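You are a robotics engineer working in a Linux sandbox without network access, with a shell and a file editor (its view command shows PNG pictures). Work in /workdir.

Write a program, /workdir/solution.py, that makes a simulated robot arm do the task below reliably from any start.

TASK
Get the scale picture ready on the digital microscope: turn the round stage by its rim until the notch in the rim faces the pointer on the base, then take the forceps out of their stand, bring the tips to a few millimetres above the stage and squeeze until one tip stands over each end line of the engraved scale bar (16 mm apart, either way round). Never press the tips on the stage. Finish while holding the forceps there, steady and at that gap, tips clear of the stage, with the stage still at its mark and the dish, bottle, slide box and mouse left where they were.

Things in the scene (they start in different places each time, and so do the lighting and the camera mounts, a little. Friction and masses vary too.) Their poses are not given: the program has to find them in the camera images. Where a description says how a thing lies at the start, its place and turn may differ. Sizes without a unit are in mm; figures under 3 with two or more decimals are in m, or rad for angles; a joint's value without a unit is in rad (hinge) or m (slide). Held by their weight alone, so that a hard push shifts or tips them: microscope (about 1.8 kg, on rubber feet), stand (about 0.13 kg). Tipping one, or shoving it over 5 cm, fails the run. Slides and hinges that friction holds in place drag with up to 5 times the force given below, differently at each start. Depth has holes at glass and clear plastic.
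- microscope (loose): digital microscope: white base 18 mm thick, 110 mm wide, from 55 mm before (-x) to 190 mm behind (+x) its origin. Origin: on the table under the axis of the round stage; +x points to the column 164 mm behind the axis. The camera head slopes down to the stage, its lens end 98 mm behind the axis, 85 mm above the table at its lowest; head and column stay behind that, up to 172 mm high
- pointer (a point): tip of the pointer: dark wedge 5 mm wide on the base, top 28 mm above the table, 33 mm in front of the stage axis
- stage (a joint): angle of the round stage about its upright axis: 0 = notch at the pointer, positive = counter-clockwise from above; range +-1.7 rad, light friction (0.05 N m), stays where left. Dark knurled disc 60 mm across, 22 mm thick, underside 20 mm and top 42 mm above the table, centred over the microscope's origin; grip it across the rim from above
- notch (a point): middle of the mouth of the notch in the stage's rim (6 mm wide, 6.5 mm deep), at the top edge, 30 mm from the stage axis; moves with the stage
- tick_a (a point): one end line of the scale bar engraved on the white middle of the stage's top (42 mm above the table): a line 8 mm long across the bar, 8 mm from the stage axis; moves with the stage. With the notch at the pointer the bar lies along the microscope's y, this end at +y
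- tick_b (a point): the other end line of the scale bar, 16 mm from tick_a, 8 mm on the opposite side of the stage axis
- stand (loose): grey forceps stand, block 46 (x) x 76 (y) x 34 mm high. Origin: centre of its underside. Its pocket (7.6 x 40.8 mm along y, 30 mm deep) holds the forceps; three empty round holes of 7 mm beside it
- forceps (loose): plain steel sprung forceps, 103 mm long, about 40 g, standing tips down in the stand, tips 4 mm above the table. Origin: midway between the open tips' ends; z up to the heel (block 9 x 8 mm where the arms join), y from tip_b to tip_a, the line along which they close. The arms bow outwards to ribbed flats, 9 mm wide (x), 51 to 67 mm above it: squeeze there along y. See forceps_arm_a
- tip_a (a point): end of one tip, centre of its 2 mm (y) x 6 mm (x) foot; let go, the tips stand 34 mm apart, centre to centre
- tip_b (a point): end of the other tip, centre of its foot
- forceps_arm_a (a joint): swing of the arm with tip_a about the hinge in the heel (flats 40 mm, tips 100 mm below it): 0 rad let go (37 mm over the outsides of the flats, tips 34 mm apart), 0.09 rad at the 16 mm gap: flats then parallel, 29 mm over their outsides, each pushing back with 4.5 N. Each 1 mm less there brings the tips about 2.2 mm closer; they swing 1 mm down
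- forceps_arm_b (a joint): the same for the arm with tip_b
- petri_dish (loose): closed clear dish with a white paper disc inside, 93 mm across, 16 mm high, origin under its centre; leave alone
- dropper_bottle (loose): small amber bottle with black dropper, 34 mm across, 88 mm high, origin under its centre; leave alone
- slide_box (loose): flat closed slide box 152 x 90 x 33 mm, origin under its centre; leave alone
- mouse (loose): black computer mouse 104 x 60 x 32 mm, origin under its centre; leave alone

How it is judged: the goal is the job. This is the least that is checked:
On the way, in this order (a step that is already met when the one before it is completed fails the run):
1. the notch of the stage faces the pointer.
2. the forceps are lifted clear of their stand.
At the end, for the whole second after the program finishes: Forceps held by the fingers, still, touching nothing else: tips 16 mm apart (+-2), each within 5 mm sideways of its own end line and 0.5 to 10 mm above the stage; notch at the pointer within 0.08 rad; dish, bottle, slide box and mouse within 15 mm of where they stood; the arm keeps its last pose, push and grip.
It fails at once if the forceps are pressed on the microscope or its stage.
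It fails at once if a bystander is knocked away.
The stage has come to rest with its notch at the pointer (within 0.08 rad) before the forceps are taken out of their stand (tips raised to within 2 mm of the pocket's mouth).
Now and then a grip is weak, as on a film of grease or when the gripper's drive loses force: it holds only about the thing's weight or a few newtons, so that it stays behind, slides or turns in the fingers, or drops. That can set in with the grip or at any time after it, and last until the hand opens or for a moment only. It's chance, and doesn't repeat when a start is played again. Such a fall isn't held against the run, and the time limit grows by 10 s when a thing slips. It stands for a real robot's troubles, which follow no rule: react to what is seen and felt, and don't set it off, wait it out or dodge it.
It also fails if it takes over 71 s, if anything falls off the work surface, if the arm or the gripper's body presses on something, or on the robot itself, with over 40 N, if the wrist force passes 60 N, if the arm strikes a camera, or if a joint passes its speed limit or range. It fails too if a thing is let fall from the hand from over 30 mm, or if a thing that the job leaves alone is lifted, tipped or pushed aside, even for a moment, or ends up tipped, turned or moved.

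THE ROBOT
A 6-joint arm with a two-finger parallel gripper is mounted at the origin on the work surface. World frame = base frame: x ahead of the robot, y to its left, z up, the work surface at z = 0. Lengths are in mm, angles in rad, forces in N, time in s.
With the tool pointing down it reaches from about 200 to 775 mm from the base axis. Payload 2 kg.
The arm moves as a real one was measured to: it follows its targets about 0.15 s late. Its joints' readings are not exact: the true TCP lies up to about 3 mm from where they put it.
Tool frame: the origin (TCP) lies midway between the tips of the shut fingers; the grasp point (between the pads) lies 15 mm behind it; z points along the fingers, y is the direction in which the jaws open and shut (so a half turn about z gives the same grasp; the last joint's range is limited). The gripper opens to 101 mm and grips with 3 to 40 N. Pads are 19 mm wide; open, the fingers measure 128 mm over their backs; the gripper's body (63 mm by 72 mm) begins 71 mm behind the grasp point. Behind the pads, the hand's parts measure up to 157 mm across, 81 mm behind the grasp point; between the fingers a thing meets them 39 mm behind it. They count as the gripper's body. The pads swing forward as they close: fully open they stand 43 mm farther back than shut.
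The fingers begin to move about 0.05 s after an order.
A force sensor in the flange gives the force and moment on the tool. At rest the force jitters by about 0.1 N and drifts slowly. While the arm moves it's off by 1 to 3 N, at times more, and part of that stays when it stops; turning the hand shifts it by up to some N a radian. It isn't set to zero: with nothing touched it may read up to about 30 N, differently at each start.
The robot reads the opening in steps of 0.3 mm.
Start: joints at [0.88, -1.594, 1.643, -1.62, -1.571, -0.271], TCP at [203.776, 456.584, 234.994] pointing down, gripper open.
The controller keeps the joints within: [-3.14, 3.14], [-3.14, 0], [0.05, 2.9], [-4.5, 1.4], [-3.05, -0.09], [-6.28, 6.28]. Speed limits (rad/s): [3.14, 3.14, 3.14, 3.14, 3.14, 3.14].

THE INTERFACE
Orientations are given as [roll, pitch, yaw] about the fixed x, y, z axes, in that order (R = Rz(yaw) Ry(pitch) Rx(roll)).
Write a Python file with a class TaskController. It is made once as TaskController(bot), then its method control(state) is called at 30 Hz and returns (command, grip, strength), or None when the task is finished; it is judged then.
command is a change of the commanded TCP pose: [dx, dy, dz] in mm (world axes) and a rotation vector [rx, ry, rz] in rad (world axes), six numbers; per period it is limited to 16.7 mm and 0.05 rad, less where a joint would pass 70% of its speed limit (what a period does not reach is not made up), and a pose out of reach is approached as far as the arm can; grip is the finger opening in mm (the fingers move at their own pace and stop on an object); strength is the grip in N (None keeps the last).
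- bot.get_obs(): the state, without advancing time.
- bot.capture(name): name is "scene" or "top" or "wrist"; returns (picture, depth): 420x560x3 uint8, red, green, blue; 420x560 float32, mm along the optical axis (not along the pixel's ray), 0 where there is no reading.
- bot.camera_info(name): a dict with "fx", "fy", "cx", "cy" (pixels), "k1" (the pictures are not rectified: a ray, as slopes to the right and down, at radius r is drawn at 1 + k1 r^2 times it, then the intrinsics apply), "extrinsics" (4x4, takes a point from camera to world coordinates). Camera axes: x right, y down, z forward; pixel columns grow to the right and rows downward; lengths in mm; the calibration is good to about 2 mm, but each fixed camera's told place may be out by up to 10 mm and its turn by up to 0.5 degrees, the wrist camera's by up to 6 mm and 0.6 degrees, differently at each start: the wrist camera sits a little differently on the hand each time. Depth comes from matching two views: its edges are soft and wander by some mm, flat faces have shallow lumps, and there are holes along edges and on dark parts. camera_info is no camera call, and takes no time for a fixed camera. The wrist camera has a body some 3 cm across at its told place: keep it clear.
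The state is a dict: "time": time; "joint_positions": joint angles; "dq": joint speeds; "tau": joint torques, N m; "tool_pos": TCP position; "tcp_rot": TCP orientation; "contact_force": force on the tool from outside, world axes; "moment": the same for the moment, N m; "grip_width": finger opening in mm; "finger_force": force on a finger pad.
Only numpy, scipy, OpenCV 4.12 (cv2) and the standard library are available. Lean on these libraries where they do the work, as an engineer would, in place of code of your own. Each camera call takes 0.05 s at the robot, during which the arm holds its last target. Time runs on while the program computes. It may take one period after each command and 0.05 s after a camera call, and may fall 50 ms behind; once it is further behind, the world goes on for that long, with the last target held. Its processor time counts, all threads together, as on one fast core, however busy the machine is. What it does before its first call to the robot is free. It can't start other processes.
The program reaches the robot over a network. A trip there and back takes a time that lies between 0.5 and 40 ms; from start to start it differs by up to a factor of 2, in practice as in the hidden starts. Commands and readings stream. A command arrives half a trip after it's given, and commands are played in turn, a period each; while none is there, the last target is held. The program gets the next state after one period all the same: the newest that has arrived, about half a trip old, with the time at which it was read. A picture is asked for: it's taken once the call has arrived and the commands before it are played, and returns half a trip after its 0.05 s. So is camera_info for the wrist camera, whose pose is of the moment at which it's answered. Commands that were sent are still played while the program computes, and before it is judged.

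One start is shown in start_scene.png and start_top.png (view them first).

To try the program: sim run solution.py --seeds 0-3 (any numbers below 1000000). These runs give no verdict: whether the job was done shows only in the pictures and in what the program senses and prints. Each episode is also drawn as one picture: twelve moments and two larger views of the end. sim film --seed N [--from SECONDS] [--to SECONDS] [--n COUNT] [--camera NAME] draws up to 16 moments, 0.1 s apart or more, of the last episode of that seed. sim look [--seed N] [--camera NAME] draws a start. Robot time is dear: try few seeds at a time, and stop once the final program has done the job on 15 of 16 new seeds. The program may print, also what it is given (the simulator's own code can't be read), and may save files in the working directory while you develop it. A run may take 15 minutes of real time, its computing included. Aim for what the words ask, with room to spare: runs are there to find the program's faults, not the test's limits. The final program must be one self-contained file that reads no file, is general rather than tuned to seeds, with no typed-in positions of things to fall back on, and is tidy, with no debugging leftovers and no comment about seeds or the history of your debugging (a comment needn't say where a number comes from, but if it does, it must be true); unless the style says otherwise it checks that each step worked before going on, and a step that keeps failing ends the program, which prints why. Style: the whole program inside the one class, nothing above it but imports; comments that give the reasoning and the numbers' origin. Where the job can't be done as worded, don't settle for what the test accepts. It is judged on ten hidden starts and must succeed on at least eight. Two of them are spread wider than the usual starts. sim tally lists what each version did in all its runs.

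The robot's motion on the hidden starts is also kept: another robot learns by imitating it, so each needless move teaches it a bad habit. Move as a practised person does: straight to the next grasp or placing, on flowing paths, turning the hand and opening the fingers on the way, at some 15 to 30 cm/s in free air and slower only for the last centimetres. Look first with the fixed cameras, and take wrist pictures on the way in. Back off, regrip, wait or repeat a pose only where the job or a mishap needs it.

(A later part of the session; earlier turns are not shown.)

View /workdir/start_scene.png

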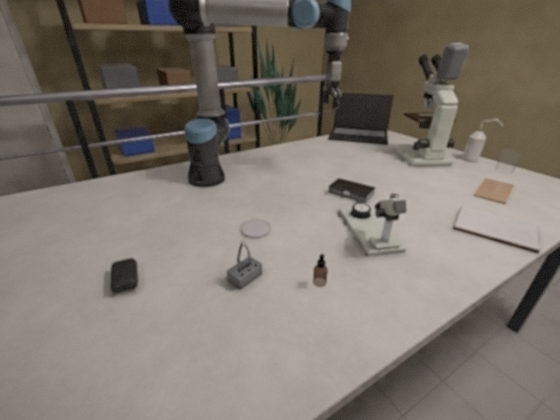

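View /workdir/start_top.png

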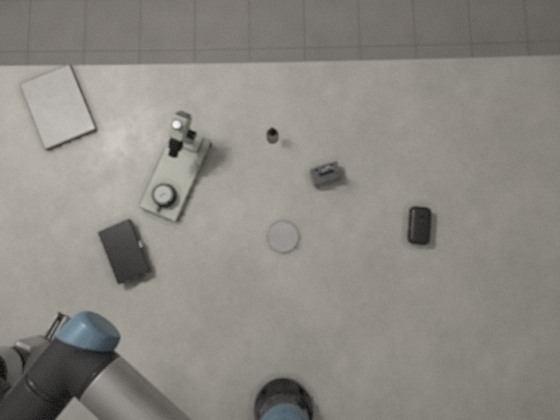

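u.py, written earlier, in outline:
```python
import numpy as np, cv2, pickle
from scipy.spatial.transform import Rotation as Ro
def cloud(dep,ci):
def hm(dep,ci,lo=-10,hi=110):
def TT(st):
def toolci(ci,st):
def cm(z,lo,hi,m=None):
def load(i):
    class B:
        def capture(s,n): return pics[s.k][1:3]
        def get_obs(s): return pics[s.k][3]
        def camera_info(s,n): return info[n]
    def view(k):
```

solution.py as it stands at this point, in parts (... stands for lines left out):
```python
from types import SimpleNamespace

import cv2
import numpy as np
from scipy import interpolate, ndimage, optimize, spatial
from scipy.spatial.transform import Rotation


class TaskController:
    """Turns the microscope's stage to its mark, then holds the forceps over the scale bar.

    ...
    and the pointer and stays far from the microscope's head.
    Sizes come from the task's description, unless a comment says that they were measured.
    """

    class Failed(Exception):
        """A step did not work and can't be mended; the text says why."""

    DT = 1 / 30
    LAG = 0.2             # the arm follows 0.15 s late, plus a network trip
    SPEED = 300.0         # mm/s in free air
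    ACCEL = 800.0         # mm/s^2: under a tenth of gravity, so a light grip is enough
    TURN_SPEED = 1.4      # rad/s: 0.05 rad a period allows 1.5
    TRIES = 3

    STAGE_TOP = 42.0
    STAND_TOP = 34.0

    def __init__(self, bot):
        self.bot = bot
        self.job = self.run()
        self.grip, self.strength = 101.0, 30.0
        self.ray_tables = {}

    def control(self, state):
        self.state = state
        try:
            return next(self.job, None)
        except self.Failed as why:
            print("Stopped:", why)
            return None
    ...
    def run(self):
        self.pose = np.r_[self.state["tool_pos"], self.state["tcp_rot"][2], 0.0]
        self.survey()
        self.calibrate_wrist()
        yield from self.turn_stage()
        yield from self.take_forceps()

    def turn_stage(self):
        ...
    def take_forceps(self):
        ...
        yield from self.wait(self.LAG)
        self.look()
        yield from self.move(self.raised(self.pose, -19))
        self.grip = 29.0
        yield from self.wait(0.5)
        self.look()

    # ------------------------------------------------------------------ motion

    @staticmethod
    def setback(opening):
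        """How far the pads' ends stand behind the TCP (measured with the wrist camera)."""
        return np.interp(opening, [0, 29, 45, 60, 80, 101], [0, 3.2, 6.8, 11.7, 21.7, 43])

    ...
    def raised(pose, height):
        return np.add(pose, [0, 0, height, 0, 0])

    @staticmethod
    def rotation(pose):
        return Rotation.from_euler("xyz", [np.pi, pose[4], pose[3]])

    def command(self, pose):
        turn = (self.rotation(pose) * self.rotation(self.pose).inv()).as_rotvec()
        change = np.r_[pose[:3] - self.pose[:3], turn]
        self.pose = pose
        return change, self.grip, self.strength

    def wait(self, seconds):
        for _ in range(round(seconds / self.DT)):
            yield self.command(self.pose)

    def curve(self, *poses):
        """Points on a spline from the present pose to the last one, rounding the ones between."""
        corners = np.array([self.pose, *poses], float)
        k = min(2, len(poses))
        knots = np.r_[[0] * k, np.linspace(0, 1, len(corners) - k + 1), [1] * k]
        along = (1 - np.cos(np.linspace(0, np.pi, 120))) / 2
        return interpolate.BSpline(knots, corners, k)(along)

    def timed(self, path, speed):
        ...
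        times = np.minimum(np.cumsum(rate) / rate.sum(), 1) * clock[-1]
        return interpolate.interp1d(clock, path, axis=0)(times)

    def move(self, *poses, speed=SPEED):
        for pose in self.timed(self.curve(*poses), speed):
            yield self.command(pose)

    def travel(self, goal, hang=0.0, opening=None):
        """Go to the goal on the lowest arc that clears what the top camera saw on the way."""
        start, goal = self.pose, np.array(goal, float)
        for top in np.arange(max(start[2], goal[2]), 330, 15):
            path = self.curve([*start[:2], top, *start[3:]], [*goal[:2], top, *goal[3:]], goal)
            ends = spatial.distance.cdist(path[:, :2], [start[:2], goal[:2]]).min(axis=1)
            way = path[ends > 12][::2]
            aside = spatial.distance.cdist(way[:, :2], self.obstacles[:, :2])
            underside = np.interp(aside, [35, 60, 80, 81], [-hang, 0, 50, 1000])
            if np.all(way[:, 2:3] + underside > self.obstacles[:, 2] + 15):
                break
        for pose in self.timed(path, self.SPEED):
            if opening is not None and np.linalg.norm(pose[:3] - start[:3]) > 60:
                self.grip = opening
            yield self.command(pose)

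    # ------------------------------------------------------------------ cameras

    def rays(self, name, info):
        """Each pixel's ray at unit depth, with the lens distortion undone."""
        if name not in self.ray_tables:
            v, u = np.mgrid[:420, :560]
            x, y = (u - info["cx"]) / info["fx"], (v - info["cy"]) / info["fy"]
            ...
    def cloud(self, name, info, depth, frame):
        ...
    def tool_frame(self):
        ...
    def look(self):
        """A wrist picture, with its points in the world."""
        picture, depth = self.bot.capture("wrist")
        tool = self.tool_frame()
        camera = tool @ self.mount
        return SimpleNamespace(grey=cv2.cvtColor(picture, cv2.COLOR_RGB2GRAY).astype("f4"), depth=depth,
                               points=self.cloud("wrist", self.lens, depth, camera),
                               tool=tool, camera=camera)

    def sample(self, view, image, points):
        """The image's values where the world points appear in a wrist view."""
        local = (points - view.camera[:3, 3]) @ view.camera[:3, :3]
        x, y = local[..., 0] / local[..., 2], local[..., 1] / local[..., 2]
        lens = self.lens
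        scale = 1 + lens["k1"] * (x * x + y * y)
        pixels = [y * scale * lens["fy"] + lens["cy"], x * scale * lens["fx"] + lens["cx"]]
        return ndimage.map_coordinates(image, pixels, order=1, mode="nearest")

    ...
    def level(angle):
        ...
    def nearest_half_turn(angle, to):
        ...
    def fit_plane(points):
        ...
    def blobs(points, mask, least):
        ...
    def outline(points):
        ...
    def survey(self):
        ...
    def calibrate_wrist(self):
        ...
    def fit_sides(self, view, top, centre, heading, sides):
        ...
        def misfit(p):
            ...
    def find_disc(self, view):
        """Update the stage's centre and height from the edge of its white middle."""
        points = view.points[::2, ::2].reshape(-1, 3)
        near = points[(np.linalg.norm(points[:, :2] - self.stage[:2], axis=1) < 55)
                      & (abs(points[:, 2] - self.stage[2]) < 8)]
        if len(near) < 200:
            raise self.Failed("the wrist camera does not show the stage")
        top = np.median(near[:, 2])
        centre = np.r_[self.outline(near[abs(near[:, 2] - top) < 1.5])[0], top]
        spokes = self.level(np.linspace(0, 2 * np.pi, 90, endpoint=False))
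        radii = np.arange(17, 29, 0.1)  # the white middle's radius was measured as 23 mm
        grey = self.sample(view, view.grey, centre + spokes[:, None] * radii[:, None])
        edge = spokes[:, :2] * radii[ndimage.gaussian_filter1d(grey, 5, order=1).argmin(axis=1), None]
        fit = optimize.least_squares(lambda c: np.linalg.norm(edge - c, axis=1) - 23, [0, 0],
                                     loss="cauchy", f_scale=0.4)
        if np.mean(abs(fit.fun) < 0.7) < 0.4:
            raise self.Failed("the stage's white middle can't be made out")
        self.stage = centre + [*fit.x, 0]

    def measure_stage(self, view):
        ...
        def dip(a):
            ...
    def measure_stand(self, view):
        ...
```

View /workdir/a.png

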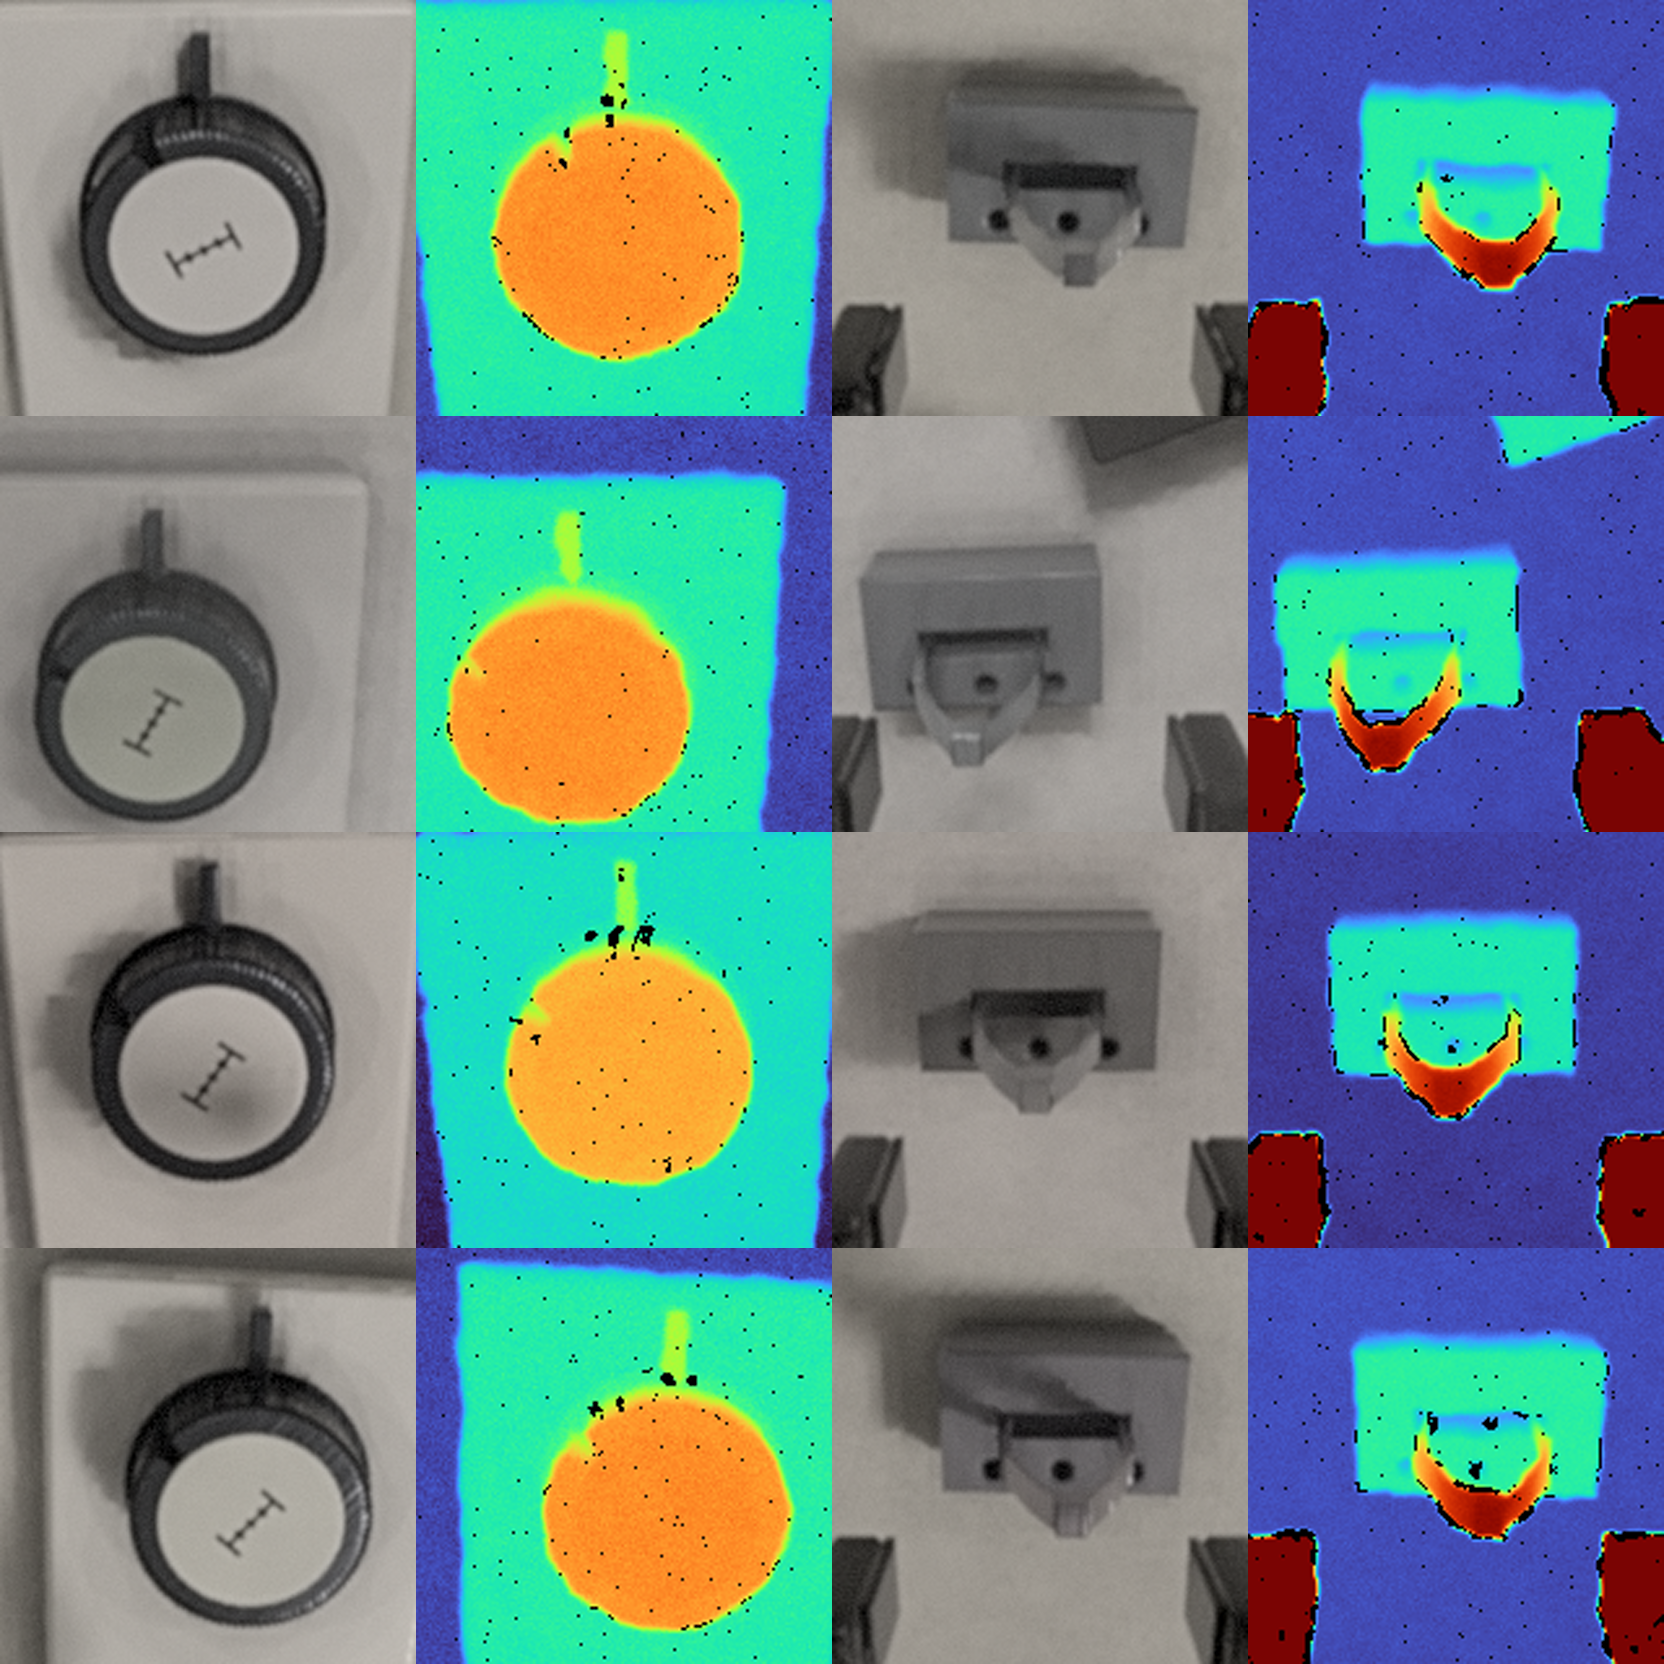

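```bash
cd /workdir; python3 -c "
from u import *
r=[]
z=lambda a:cv2.resize(a[150:350,215:345],None,fx=2.6,fy=2.6,interpolation=cv2.INTER_CUBIC)
for i in range(2):
    c,view,log,pics=load(i)
    r.append(np.hstack([z(pics[k][1][...,::-1]) for k in (-4,-3,-2,-1)]+[z(cm(pics[-2][2],120,270,pics[-2][2]==0))]))
o=np.full((520,1690,3),255,'u1')
for j,k in enumerate((-5,-3,-2,-1)):
    v=view(k);P=(v.points.reshape(-1,3)-v.tool[:3,3])@v.tool[:3,:3];P=P[(abs(P[:,1])<(24 if j==0 else 13))&(abs(P[:,0])<20)&(P[:,2]>-66)&(P[:,2]<62)]
    for q in P:
        y=int(266+q[2]*4);o[y,int(j*330+100+q[1]*4)]=0;o[y,int(j*330+270+q[0]*4)]=(0,0,200)
o=cv2.erode(o,np.ones((2,2),'u1'))
c,view,log,pics=load(2);o[:,-338:]=z(pics[-1][1][...,::-1])
cv2.imwrite('a.png',np.vstack(r+[o]))
v=view(-1);P=v.points[::2,::2].reshape(-1,3);n=P[(np.linalg.norm(P[:,:2]-c.stage[:2],axis=1)<55)&(abs(P[:,2]-42)<8)];t=np.median(n[:,2]);n=n[abs(n[:,2]-t)<1.5];print(t,c.outline(n),n.mean(0))
"
```

View /workdir/a.png

View /workdir/pics/film_13_0.png

```text
39.433853 (array([498.707, 269.642]), 57.39501953125, 80.18265533447266, np.float64(2.8934925664380113)) [494.413 259.275  39.462]
```

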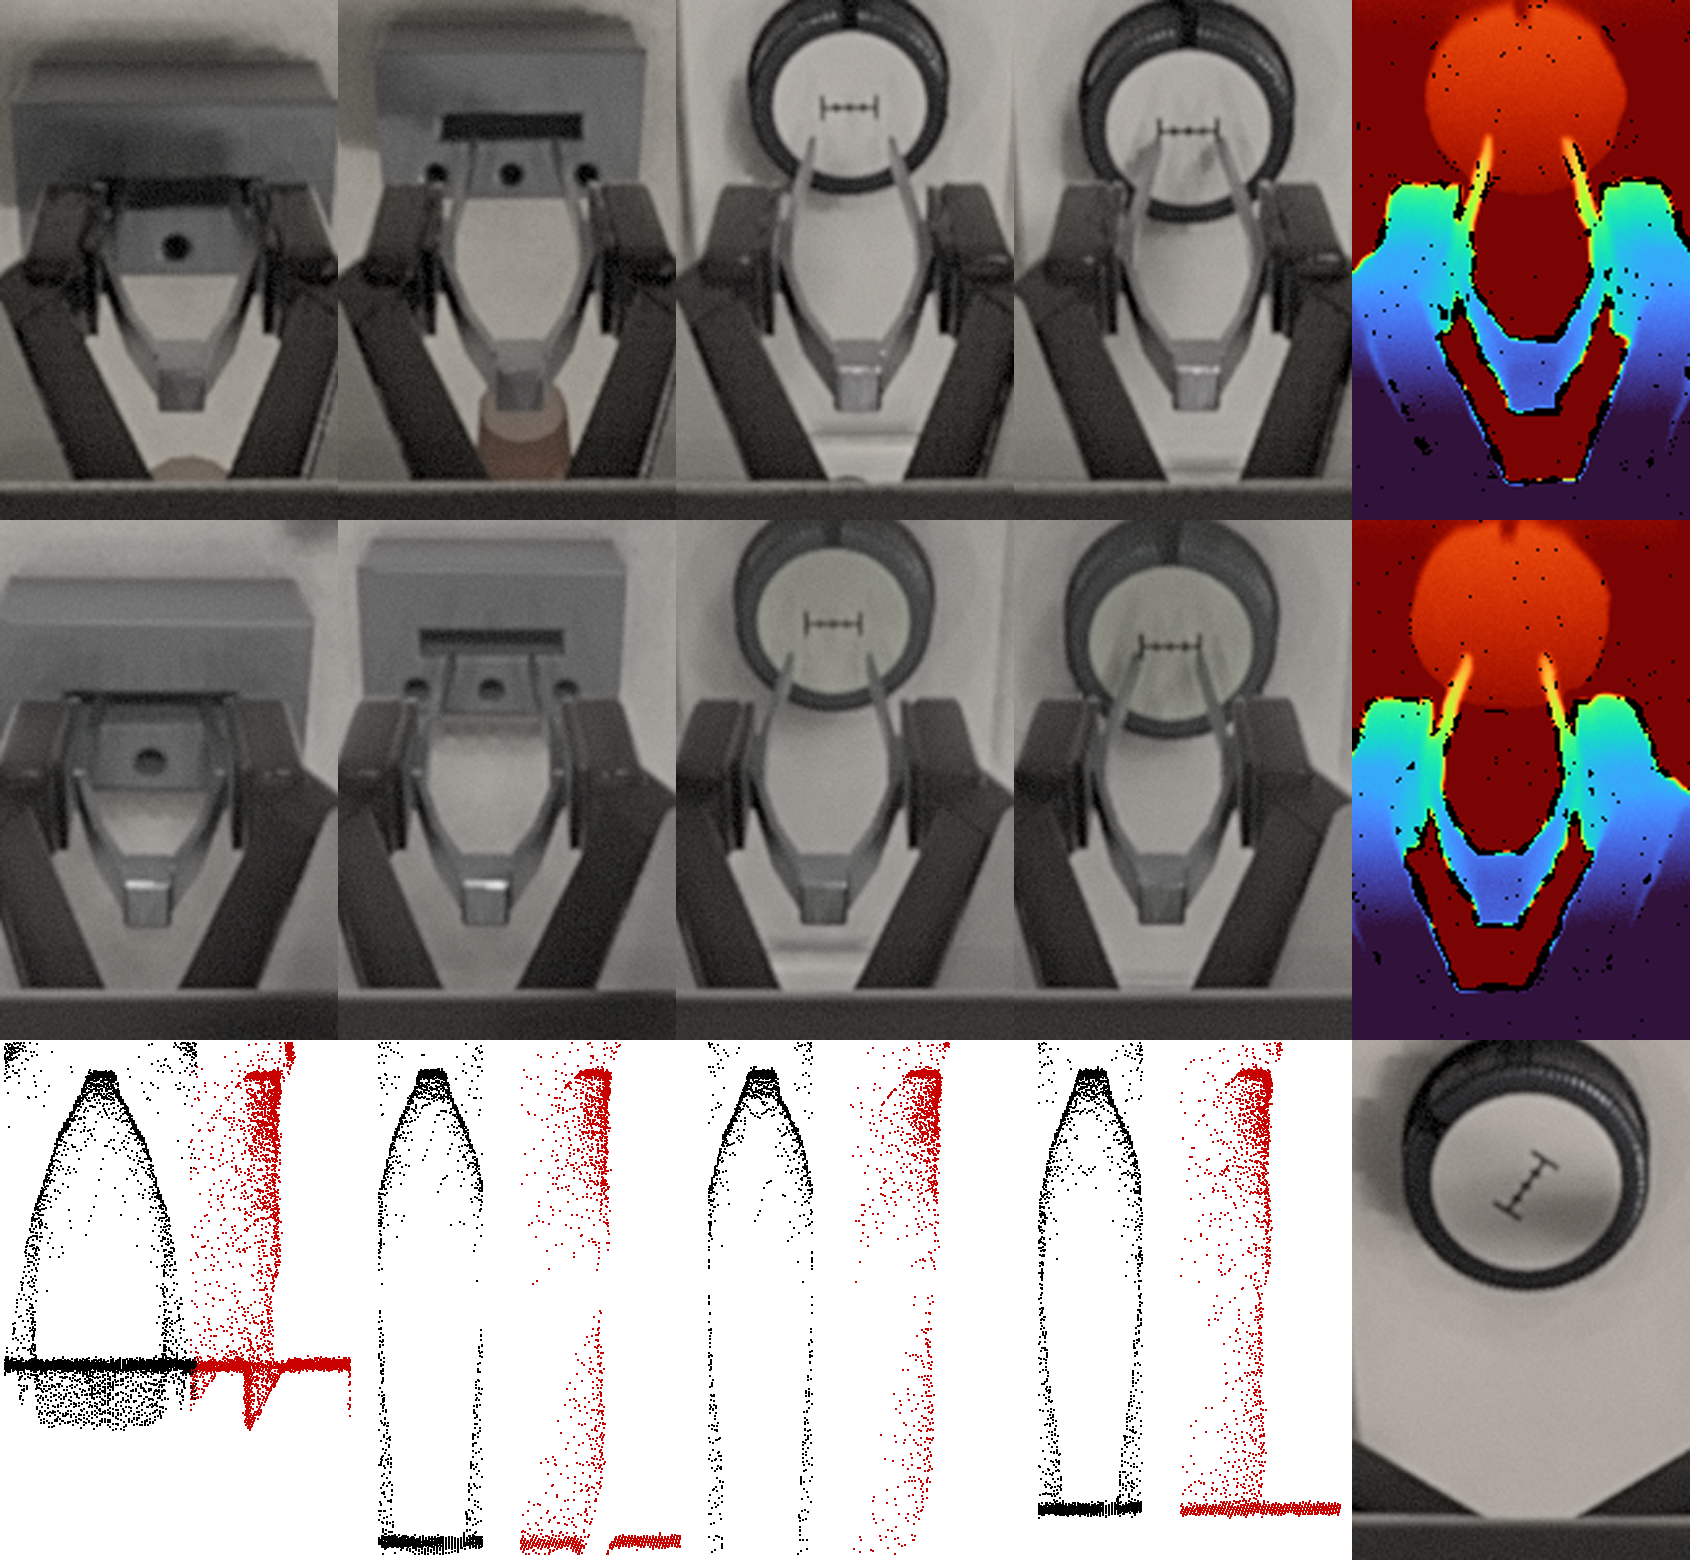

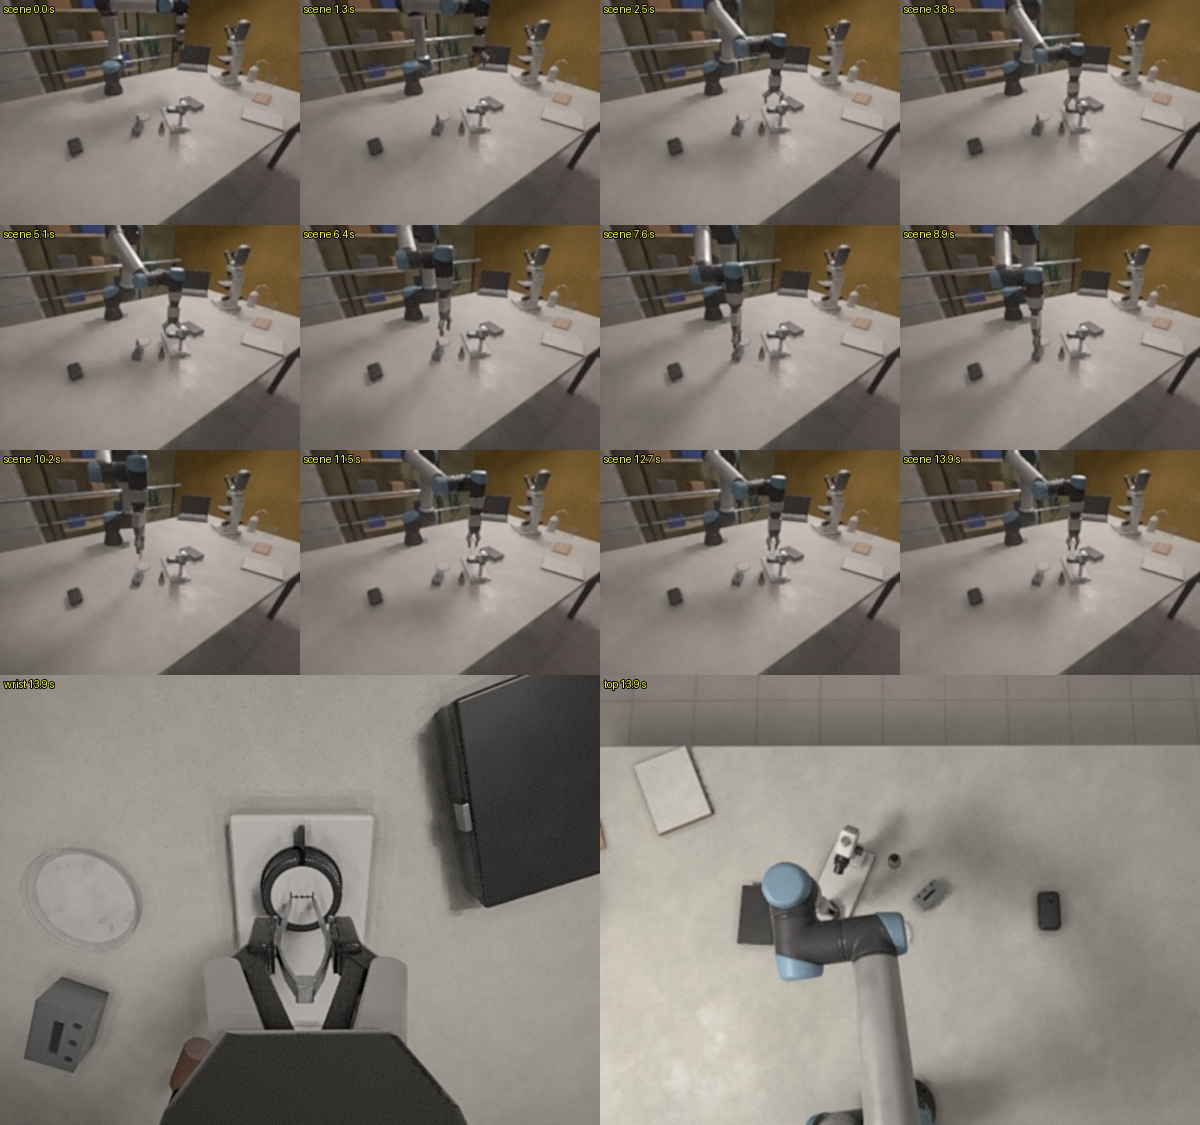

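```bash
cd /workdir; cat > ed.py <<'E'
s=open('solution.py').read()
def rep(a,b):
    global s
    assert s.count(a)==1,(s.count(a),a); s=s.replace(a,b)
def between(a,b,new):
    global s
    i=s.index(a); j=s.index(b,i) if b else len(s); s=s[:i]+new+s[j:]
def add(t):
    global s
    s+=t
def save(): open('solution.py','w').write(s)
E
cat > e1.py <<'E'
from ed import *
rep('''    DT = 1 / 30
''','''    class Lost(Exception):
        """The forceps have left the fingers."""

    DT = 1 / 30
''')
rep('''    STAND_TOP = 34.0
''','''    STAND_TOP = 34.0
    POCKET_DEPTH = 30.0
    LENGTH = 103.0        # of the forceps, tips to heel
    PAD_END = 48.0        # pads' ends this far above the tips: they cover the flats (51 to 67)
    CARRY_GRIP = 31.0     # measured 2.8 N on each pad, ample for 40 g; the last squeeze is kept
    GAP_GRIP = 29.0       # for above the stage, where this opening sets the tips 16 mm apart
    TIP_HEIGHT = 5.0      # the middle of the 0.5 to 10 mm allowed
    LOOK_HEIGHT = 28.0    # tips stay clear even after the 19 mm that they can slide unseen
''')
rep("self.grip, self.strength = 101.0, 30.0","self.grip = 101.0\n        self.holding = False")
rep("    TRIES = 3\n","    STRENGTH = 25.0       # N: the stage's worst drag, 0.25 N m, takes 4.2 N of friction a pad\n    TRIES = 4\n")
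between("        yield from self.take_forceps()","    # ------------------------------------------------------------------ motion",'''        lost_at = None
        for _ in range(self.TRIES):
            try:
                yield from self.fetch_forceps(lost_at)
                lost_at = None
                if (yield from self.present_forceps()):
                    return
                print("The grip on the forceps is not sound: standing them up for a new one.")
                yield from self.put_back()
            except self.Lost:
                print("The forceps slipped out of the fingers.")
                self.holding = False
                lost_at = np.array(self.state["tool_pos"])
        raise self.Failed("no grip on the forceps has held")

    def turn_stage(self):
        """Turn the notch to the pointer and let go; a picture after each turn shows any slip."""
        self.grip = 80.0
        yield from self.travel([*self.stage[:2], self.STAGE_TOP + 15, self.heading, 0])
        angle = self.measure_stage((yield from self.settled_look()))
        for _ in range(self.TRIES):
            # The pads take the top 12 mm of the rim, which keeps them above the pointer. Half the
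            # turn lies on each side of the pointer's heading, so they stay off the notch too.
            z = self.stage[2] - 12 - self.setback(60)
            grasp = np.array([*self.stage[:2], z, self.heading + angle / 2, 0])
            yield from self.descend(grasp)
            yield from self.set_grip(50.0)
            if abs(self.state["grip_width"] - 60) < 4:
                yield from self.move(grasp - [0, 0, 0, angle, 0])
            angle = self.measure_stage((yield from self.settled_look()))
            yield from self.set_grip(72.0)
            if abs(angle) < 0.03:  # well inside the 0.08 allowed
                return
            print(f"The stage is still {angle:.2f} rad from its mark.")
        raise self.Failed("the stage does not turn to its mark")

    def fetch_forceps(self, lost_at):
        """Close the fingers on the forceps' flats: in the stand, or wherever they fell."""
        at_stand = lost_at is None or np.linalg.norm(lost_at[:2] - self.stand[:2]) < 25
        if not (at_stand and (yield from self.take_from_stand())):
            yield from self.pick_up(self.stand if lost_at is None else lost_at)
        self.holding = True

    def take_from_stand(self):
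        """Grip the standing forceps from above; False if they are not in the stand."""
        # At 125 mm the fingers pass over the heel (107 mm) however far off the survey is.
        yield from self.travel([*self.stand[:2], 125, self.stand_heading, 0], opening=52.0)
        view = yield from self.settled_look()
        self.measure_stand(view)
        flats = self.forceps_in_stand(view)
        if flats is None:
            return False
        hang = self.PAD_END - self.setback(self.CARRY_GRIP)
        yield from self.descend([*flats, self.stand[2] - self.POCKET_DEPTH + hang, self.stand_heading, 0])
        yield from self.set_grip(self.CARRY_GRIP)
        self.tips, self.swing = np.array([0, 0, hang]), 0.0
        # From here on only the stand's block is in the way at this place.
        here = np.linalg.norm(self.obstacles[:, :2] - self.stand[:2], axis=1) < 45
        self.obstacles[here, 2] = self.STAND_TOP
        return True

    def present_forceps(self):
        """Bring the tips over the end lines and squeeze; False if this grip can't do it."""
        yield from self.travel(self.over_stage(self.LOOK_HEIGHT))
        view = yield from self.settled_look()
        self.find_disc(view)
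        if not self.forceps_in_hand(view, self.stage[2]):
            return False
        for _ in range(self.TRIES):
            yield from self.descend(self.over_stage(self.TIP_HEIGHT + self.sink()), speed=70)
            yield from self.set_grip(self.GAP_GRIP)
            view = yield from self.settled_look()
            angle = self.measure_stage(view)
            if abs(angle) > 0.07:
                raise self.Failed("the stage has been knocked off its mark")
            # 0.6 mm of opening is 1.3 mm at the tips, of the 2 mm allowed.
            squeezed = abs(self.state["grip_width"] - self.GAP_GRIP) < 0.6
            if not (self.forceps_in_hand(view, self.stage[2]) and squeezed):
                return False
            yield self.command(self.pose)  # one more reading, to feel that they are still held
            off = view.tool[:3] @ [*self.tips, 1] - self.stage
            aside = np.linalg.norm(off[:2])
            if aside < 2.5 and abs(off[2] - self.TIP_HEIGHT) < 2.2:  # half of what is allowed
                print(f"Done: notch {angle:.3f} rad from the pointer, tips {off[2]:.1f} mm above the "
                      f"stage and {aside:.1f} mm aside, opening {self.state['grip_width']:.1f} mm.")
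                return True
        return False

    def sink(self):
        """How far the tips will still swing down in the squeeze (measured: 0.5 mm from 31 mm)."""
        return 0.25 * (self.grip - self.GAP_GRIP)

    def over_stage(self, height):
        """The pose that puts the tips this high over the middle of the scale bar."""
        # Forceps picked off the table stick out of the hand at a slant; the hand then leans
        # towards the robot until they are within 0.5 rad of upright.
        return self.tips_at(self.stage + [0, 0, height], self.heading, max(0.0, self.swing - 0.5))

    def tips_at(self, point, yaw, pitch):
        pose = np.array([*point, yaw, pitch])
        pose[:3] -= self.rotation(pose).apply(self.tips)
        return pose

    # ------------------------------------------------------------------ mishaps

    def put_back(self):
        """Stand the forceps in their pocket and let go."""
        def over_pocket(height, ahead=0.0):
            point = self.stand + ahead * self.level(self.stand_heading) + [0, 0, height]
            return self.tips_at(point, self.stand_heading, self.swing)

        yield from self.travel(over_pocket(self.LOOK_HEIGHT))
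        view = yield from self.settled_look()
        self.measure_stand(view)
        self.forceps_in_hand(view, self.stand[2])
        # The tips have only 0.8 mm of play each way, so feel for the mouth before going in.
        for ahead in (0.0, 1.2, -1.2, 2.4, -2.4):
            yield from self.descend(over_pocket(4, ahead), speed=70)
            yield from self.wait(self.LAG)
            if (yield from self.feel_down(over_pocket(-6, ahead))):
                yield from self.move(over_pocket(4 - self.POCKET_DEPTH, ahead), speed=50)
                yield from self.wait(self.LAG)
                self.holding = False
                yield from self.set_grip(52.0)
                return
        raise self.Failed("the forceps do not go back into their pocket")

    def feel_down(self, goal):
        """Creep to the goal; False, and stop, if something pushes back on the way."""
        free = self.state["contact_force"][2]
        for pose in self.timed(self.curve(goal), 10):
            yield self.command(pose)
            if self.state["contact_force"][2] - free > 2:  # above the noise at a creep
                return False
        return True

    def pick_up(self, place):
        """Find the forceps lying near this place and grip them by their flats."""
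        self.grip = 80.0  # takes the fingers out of the picture
        # From 170 mm a picture covers some 50 x 28 cm; further ones go round the first.
        for shift in ([30, 0], [170, 0], [30, 200], [-110, 0], [30, -200]):
            spot = place[:2] + shift
            spot *= np.clip(np.linalg.norm(spot), 300, 740) / np.linalg.norm(spot)
            near = np.linalg.norm(self.obstacles[:, :2] - spot, axis=1) < 90
            height = self.obstacles[near, 2].max(initial=150) + 20
            yield from self.travel([*spot, height, np.pi, 0])
            found = self.find_fallen((yield from self.settled_look()), spot, 240)
            if found:
                break
        else:
            raise self.Failed("the forceps are neither in their stand nor lying flat in sight")

        # The hand leans 0.6 rad over the heel, so that the tips can be pointed down afterwards.
        # The pads' lowest corner (they are 19 mm wide) goes 2.5 mm below the flats' middle, which
        # is 2 mm above what the forceps lie on, and 3 mm towards the heel, to cover most of them.
        def grasp(flats, yaw, slope):
            # Of the equal headings, this range keeps the last joint within its limits.
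            pose = np.array([*flats, (yaw + 0.9) % (2 * np.pi) - 0.9, -0.6])
            corner = self.rotation(pose).apply([-9.5, 0, -self.setback(self.GAP_GRIP)])
            pose[:3] -= corner + 3 * self.level(yaw) + [0, 0, 2.5]
            return pose

        yield from self.travel(self.raised(grasp(*found), 50), opening=48.0)
        view = yield from self.settled_look()
        flats, yaw, slope = self.find_fallen(view, found[0][:2], 90) or found
        pose = grasp(flats, yaw, slope)
        if not self.hand_fits(view, pose, flats[2] + 9):
            raise self.Failed("the forceps lie too close to something for the fingers")
        self.grip = 48.0
        yield from self.descend(pose, speed=70)
        yield from self.wait(self.LAG)
        yield from self.set_grip(self.GAP_GRIP)  # flats parallel: the most hold against turning
        axis = self.level(yaw) * np.cos(slope) + [0, 0, np.sin(slope)]
        self.tips = self.rotation(pose).inv().apply(flats + 60 * axis - pose[:3])
        self.swing = np.pi / 2 + slope + pose[4]

    def hand_fits(self, view, pose, above):
        """Whether the hand, 48 mm open at this pose, is free of all that is seen above a height."""
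        points = view.points[view.points[..., 2] > above]
        own = self.within_hand((points - view.tool[:3, 3]) @ view.tool[:3, :3], 25)
        return np.sum(self.within_hand(self.rotation(pose).inv().apply(points[~own] - pose[:3]), 1)) < 40

    def within_hand(self, points, margin):
        """Which tool-frame points lie in the outline of the hand, 48 mm open (as measured)."""
        back = -points[:, 2] - self.setback(48)
        half_width = np.interp(back, [25, 45], [38, 56])
        return (back > -margin) & (abs(points[:, 0]) < 12 + margin) & (abs(points[:, 1]) < half_width + margin)

''')
rep('''    def command(self, pose):
''','''    def command(self, pose):
        """One period's command. Held forceps push on the pads, so losing them is felt at once."""
        if self.holding and self.state["finger_force"] < 0.3 and self.state["grip_width"] < self.grip + 1:
            raise self.Lost
''')
rep("return change, self.grip, self.strength","return change, self.grip, self.STRENGTH")
rep('''    def curve(self''','''    def set_grip(self, opening):
        """Order an opening and wait until the fingers are there, or have stopped short of it."""
        self.grip = opening
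        widths = []
        while abs(self.state["grip_width"] - opening) > 0.5 and len(widths) < 45:
            widths.append(self.state["grip_width"])
            if len(widths) > 6 and np.ptp(widths[-3:]) < 0.2:  # 6 periods: they start late
                break
            yield self.command(self.pose)

    def curve(self''')
between("    def travel(","    # ------------------------------------------------------------------ cameras",'''    def descend(self, goal, speed=160):
        """Line up in the first part of a short approach, and come straight down in the rest."""
        goal = np.array(goal, float)
        drop = max(self.pose[2] - goal[2], 0)
        yield from self.move(self.raised(goal, 0.85 * drop), self.raised(goal, 0.5 * drop), goal, speed=speed)

    def travel(self, goal, opening=None):
        """Go to the goal on the lowest arc that clears what the top camera saw on the way."""
        start, goal = self.pose, np.array(goal, float)
        hang = max(self.tips[2], 45) if self.holding else 0
        # Held forceps first go straight up by more than the pocket's depth.
        rise = [self.raised(start, self.POCKET_DEPTH)] if self.holding else []
        lowest = max(pose[2] for pose in (start, goal, *rise))
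        for top in lowest + np.arange(0, 180, 15):
            path = self.curve(*rise, [*start[:2], top, *start[3:]], [*goal[:2], top, *goal[3:]], goal)
            ends = spatial.distance.cdist(path[:, :2], [start[:2], goal[:2]]).min(axis=1)
            way = path[ends > 12][::2]
            # The hand's underside, from the TCP, by distance from its axis: the forceps, the pads,
            # the knuckles. Each is widened by some 20 mm for the top camera's error.
            aside = spatial.distance.cdist(way[:, :2], self.obstacles[:, :2])
            underside = np.interp(aside, [40, 60, 80, 81], [-hang, 0, 50, 1000])
            if np.all(way[:, 2:3] + underside > self.obstacles[:, 2] + 20):
                break
        for pose in self.timed(path, self.SPEED):
            # The fingers are set on the way, once they are clear of what they last held.
            if opening is not None and (opening > self.grip or np.linalg.norm(pose[:3] - start[:3]) > 60):
                self.grip = opening
            yield self.command(pose)

''')
rep('''    def sample(self''','''    def settled_look(self):
        """Look once the arm has caught up, so that the picture and the pose belong together."""
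        yield from self.wait(self.LAG)
        return self.look()

    def sample(self''')
rep(", depth=depth,\n",",\n")
rep("centre = np.r_[self.outline(near[abs(near[:, 2] - top) < 1.5])[0], top]",
"""face = near[abs(near[:, 2] - top) < 1.5, :2]
        centre = np.r_[np.percentile(face, [3, 97], axis=0).mean(axis=0), top]""")
add('''
    def forceps_in_stand(self, view):
        """Where (x, y) the flats of the standing forceps are, or None if they don't stand there."""
        points = view.points.reshape(-1, 3) - self.stand
        heel = points[(np.hypot(points[:, 0], points[:, 1]) < 20)
                      & (abs(points[:, 2] + self.POCKET_DEPTH - self.LENGTH) < 8)]
        if len(heel) < 60:
            return None
        top = heel[heel[:, 2] > np.percentile(heel[:, 2], 90) - 1.5]
        # They may lean in the pocket; the flats are about half way from its middle to the heel.
        return self.stand[:2] + np.median(top[:, :2], axis=0) / 2

    def forceps_in_hand(self, view, ground):
        """Update the tips' midpoint (tool frame) and the forceps' swing about the jaws' line.

        The pads fix the other three freedoms. False if the pads are not well on the flats.
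        """
        points = view.points[view.points[..., 2] > ground + 3]
        points = (points - view.tool[:3, 3]) @ view.tool[:3, :3]
        # The space between the fingers narrows behind the pads (as measured).
        room = np.interp(points[:, 2], [-75, -70, -40], [0, 5, 13])
        side = points[(abs(points[:, 1]) < room) & (np.linalg.norm(points, axis=1) < 75)][:, [0, 2]]
        if len(side) < 150:
            return False

        # Seen from the side, the face towards the camera is the line with the most points on it.
        swings = self.swing + np.arange(-0.7, 0.7, 0.005)
        out = side @ [np.cos(swings), -np.sin(swings)]
        votes = np.array([np.bincount(((column + 75) * 5).astype(int), minlength=751) for column in out.T])
        votes = ndimage.gaussian_filter(votes.astype("f4"), (1, 3))
        best, cell = np.unravel_index(votes.argmax(), votes.shape)
        swing, face = swings[best], (cell + 0.5) / 5 - 75
        normal, axis = np.array([np.cos(swing), -np.sin(swing)]), np.array([np.sin(swing), np.cos(swing)])
        along = side[abs(out[:, best] - face + 2) < 4] @ axis
        # Of upright forceps the heel's top is seen squarely; of slanting ones, only the tips.
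        end = np.percentile(along, 8) + self.LENGTH + 1 if swing < 0.5 else np.percentile(along, 99.5)
        x, z = end * axis + (face - 4) * normal
        self.tips, self.swing = np.array([x, 0, z]), swing
        pads_reach = 9.5 * abs(axis[0]) - self.setback(self.grip) * axis[1]
        return end - pads_reach < 63

    def find_fallen(self, view, place, reach):
        """Middle of the flats, heading and slope towards the tips of lying forceps, or None."""
        # A height map, in which the forceps' arms are thin ridges on whatever they lie on.
        cell = 1.5
        size = int(2 * reach / cell)
        points = view.points[view.points[..., 2] < 60]
        index = np.round((points[:, :2] - place) / cell + size / 2).astype(int)
        inside = np.all((index >= 0) & (index < size), axis=1)
        height = np.full((size, size), -20, "f4")
        np.maximum.at(height, (index[inside, 1], index[inside, 0]), points[inside, 2])
        height = np.maximum(cv2.morphologyEx(height, cv2.MORPH_CLOSE, np.ones((3, 3), "u1")),
                            self.stage[2] - self.STAGE_TOP)
        disc = cv2.getStructuringElement(cv2.MORPH_ELLIPSE, (11, 11))
        ridges = np.clip(cv2.morphologyEx(height, cv2.MORPH_TOPHAT, disc) - 1.5, 0, 3) / 3

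        # One open arm from heel to tip: along the axis from the flats' middle, and aside.
        arm = np.array([[-43, 2], [-8, 16.5], [8, 17.8], [58, 17]])
        half = int(66 / cell)
        matches = []
        for yaw in np.arange(0, 2 * np.pi, 0.04):
            turn = self.level(np.array([yaw, yaw + np.pi / 2]))[:, :2]
            arms = [np.round(((arm * [1, s]) @ turn / cell + half) * 16).astype("i4") for s in (1, -1)]
            shape = cv2.polylines(np.zeros((2 * half + 1,) * 2, "f4"), arms, False, 1, shift=4)
            # Ridges beside the arms count against a match, so that clutter does not score.
            shape = (cv2.GaussianBlur(shape, None, 0.8) - cv2.GaussianBlur(shape, None, 4)) / shape.sum()
            _, score, _, corner = cv2.minMaxLoc(cv2.matchTemplate(ridges, shape, cv2.TM_CCORR))
            matches.append((score, yaw, *corner))
        score, yaw, *corner = max(matches)
        self.dbg = score, ridges, height
        if score < 0.25:
            return None

        turn = self.level(np.array([yaw, yaw + np.pi / 2]))[:, :2]
        flats = place + (np.add(corner, half) - size / 2) * cell
        along = np.arange(-40, 50, 3.0)
        aside = np.interp(along, *arm.T)
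        line = np.vstack([np.c_[along, aside], np.c_[along, -aside]])
        u, v = np.round(line @ turn / cell + corner + half).astype(int).T
        slope, crest = stats.siegelslopes(cv2.dilate(height, None)[v, u], line[:, 0])
        ground = np.median(cv2.morphologyEx(height, cv2.MORPH_OPEN, disc)[v, u][abs(line[:, 0]) < 12])
        return np.r_[flats, max(crest - 4, ground + 4.5)], yaw, np.arctan(slope)
''')
rep("optimize, spatial","optimize, spatial, stats")
save()
E
python3 e1.py; python3 -c "
from u import *
import time
for i in range(2):
    c,view,log,pics=load(i)
    print((c.forceps_in_stand(view(4))-c.stand[:2])@c.level(np.array([c.stand_heading,c.stand_heading+np.pi/2]))[:,:2].T)
    for k,g in ((-5,c.stand),(-4,c.stand),(-3,c.stand),(-2,c.stage),(-1,c.stage)):
        c.swing=0;c.grip=31;t=time.time();print(c.forceps_in_hand(view(k),g[2]),c.tips,round(c.swing,3),time.time()-t)
    print(c.measure_stage(view(-1)),c.stage,c.heading)
    o=c.obstacles;print('bottle',o[(abs(o[:,1]-10)<50)&(o[:,0]>580),2].max())
"
```

```text
[-0.189  0.466]
True [-2.528  0.    45.576] -0.005 0.011663198471069336
True [-5.058  0.    45.202] -0.03 0.012290477752685547
True [-4.432  0.    45.242] -0.025 0.011552095413208008
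True [-4.007  0.    45.316] -0.02 0.009618282318115234
True [-4.013  0.    45.591] -0.02 0.00937342643737793
0.004203673205069869 [480.027 198.185  39.408] 2.749322116998911
bottle 78.714355
[-0.401 -0.114]
True [-5.25  0.   45.95] -0.025 0.00878143310546875
True [-4.81   0.    45.464] -0.02 0.008580446243286133
True [-4.813  0.    45.622] -0.02 0.009281396865844727
True [-5.043  0.    45.657] -0.025 0.009020090103149414
True [-4.416  0.    45.781] -0.02 0.009043455123901367
-0.015796326794929705 [ 484.842 -184.714   40.169] 3.0472562678598925
bottle 81.99906
```

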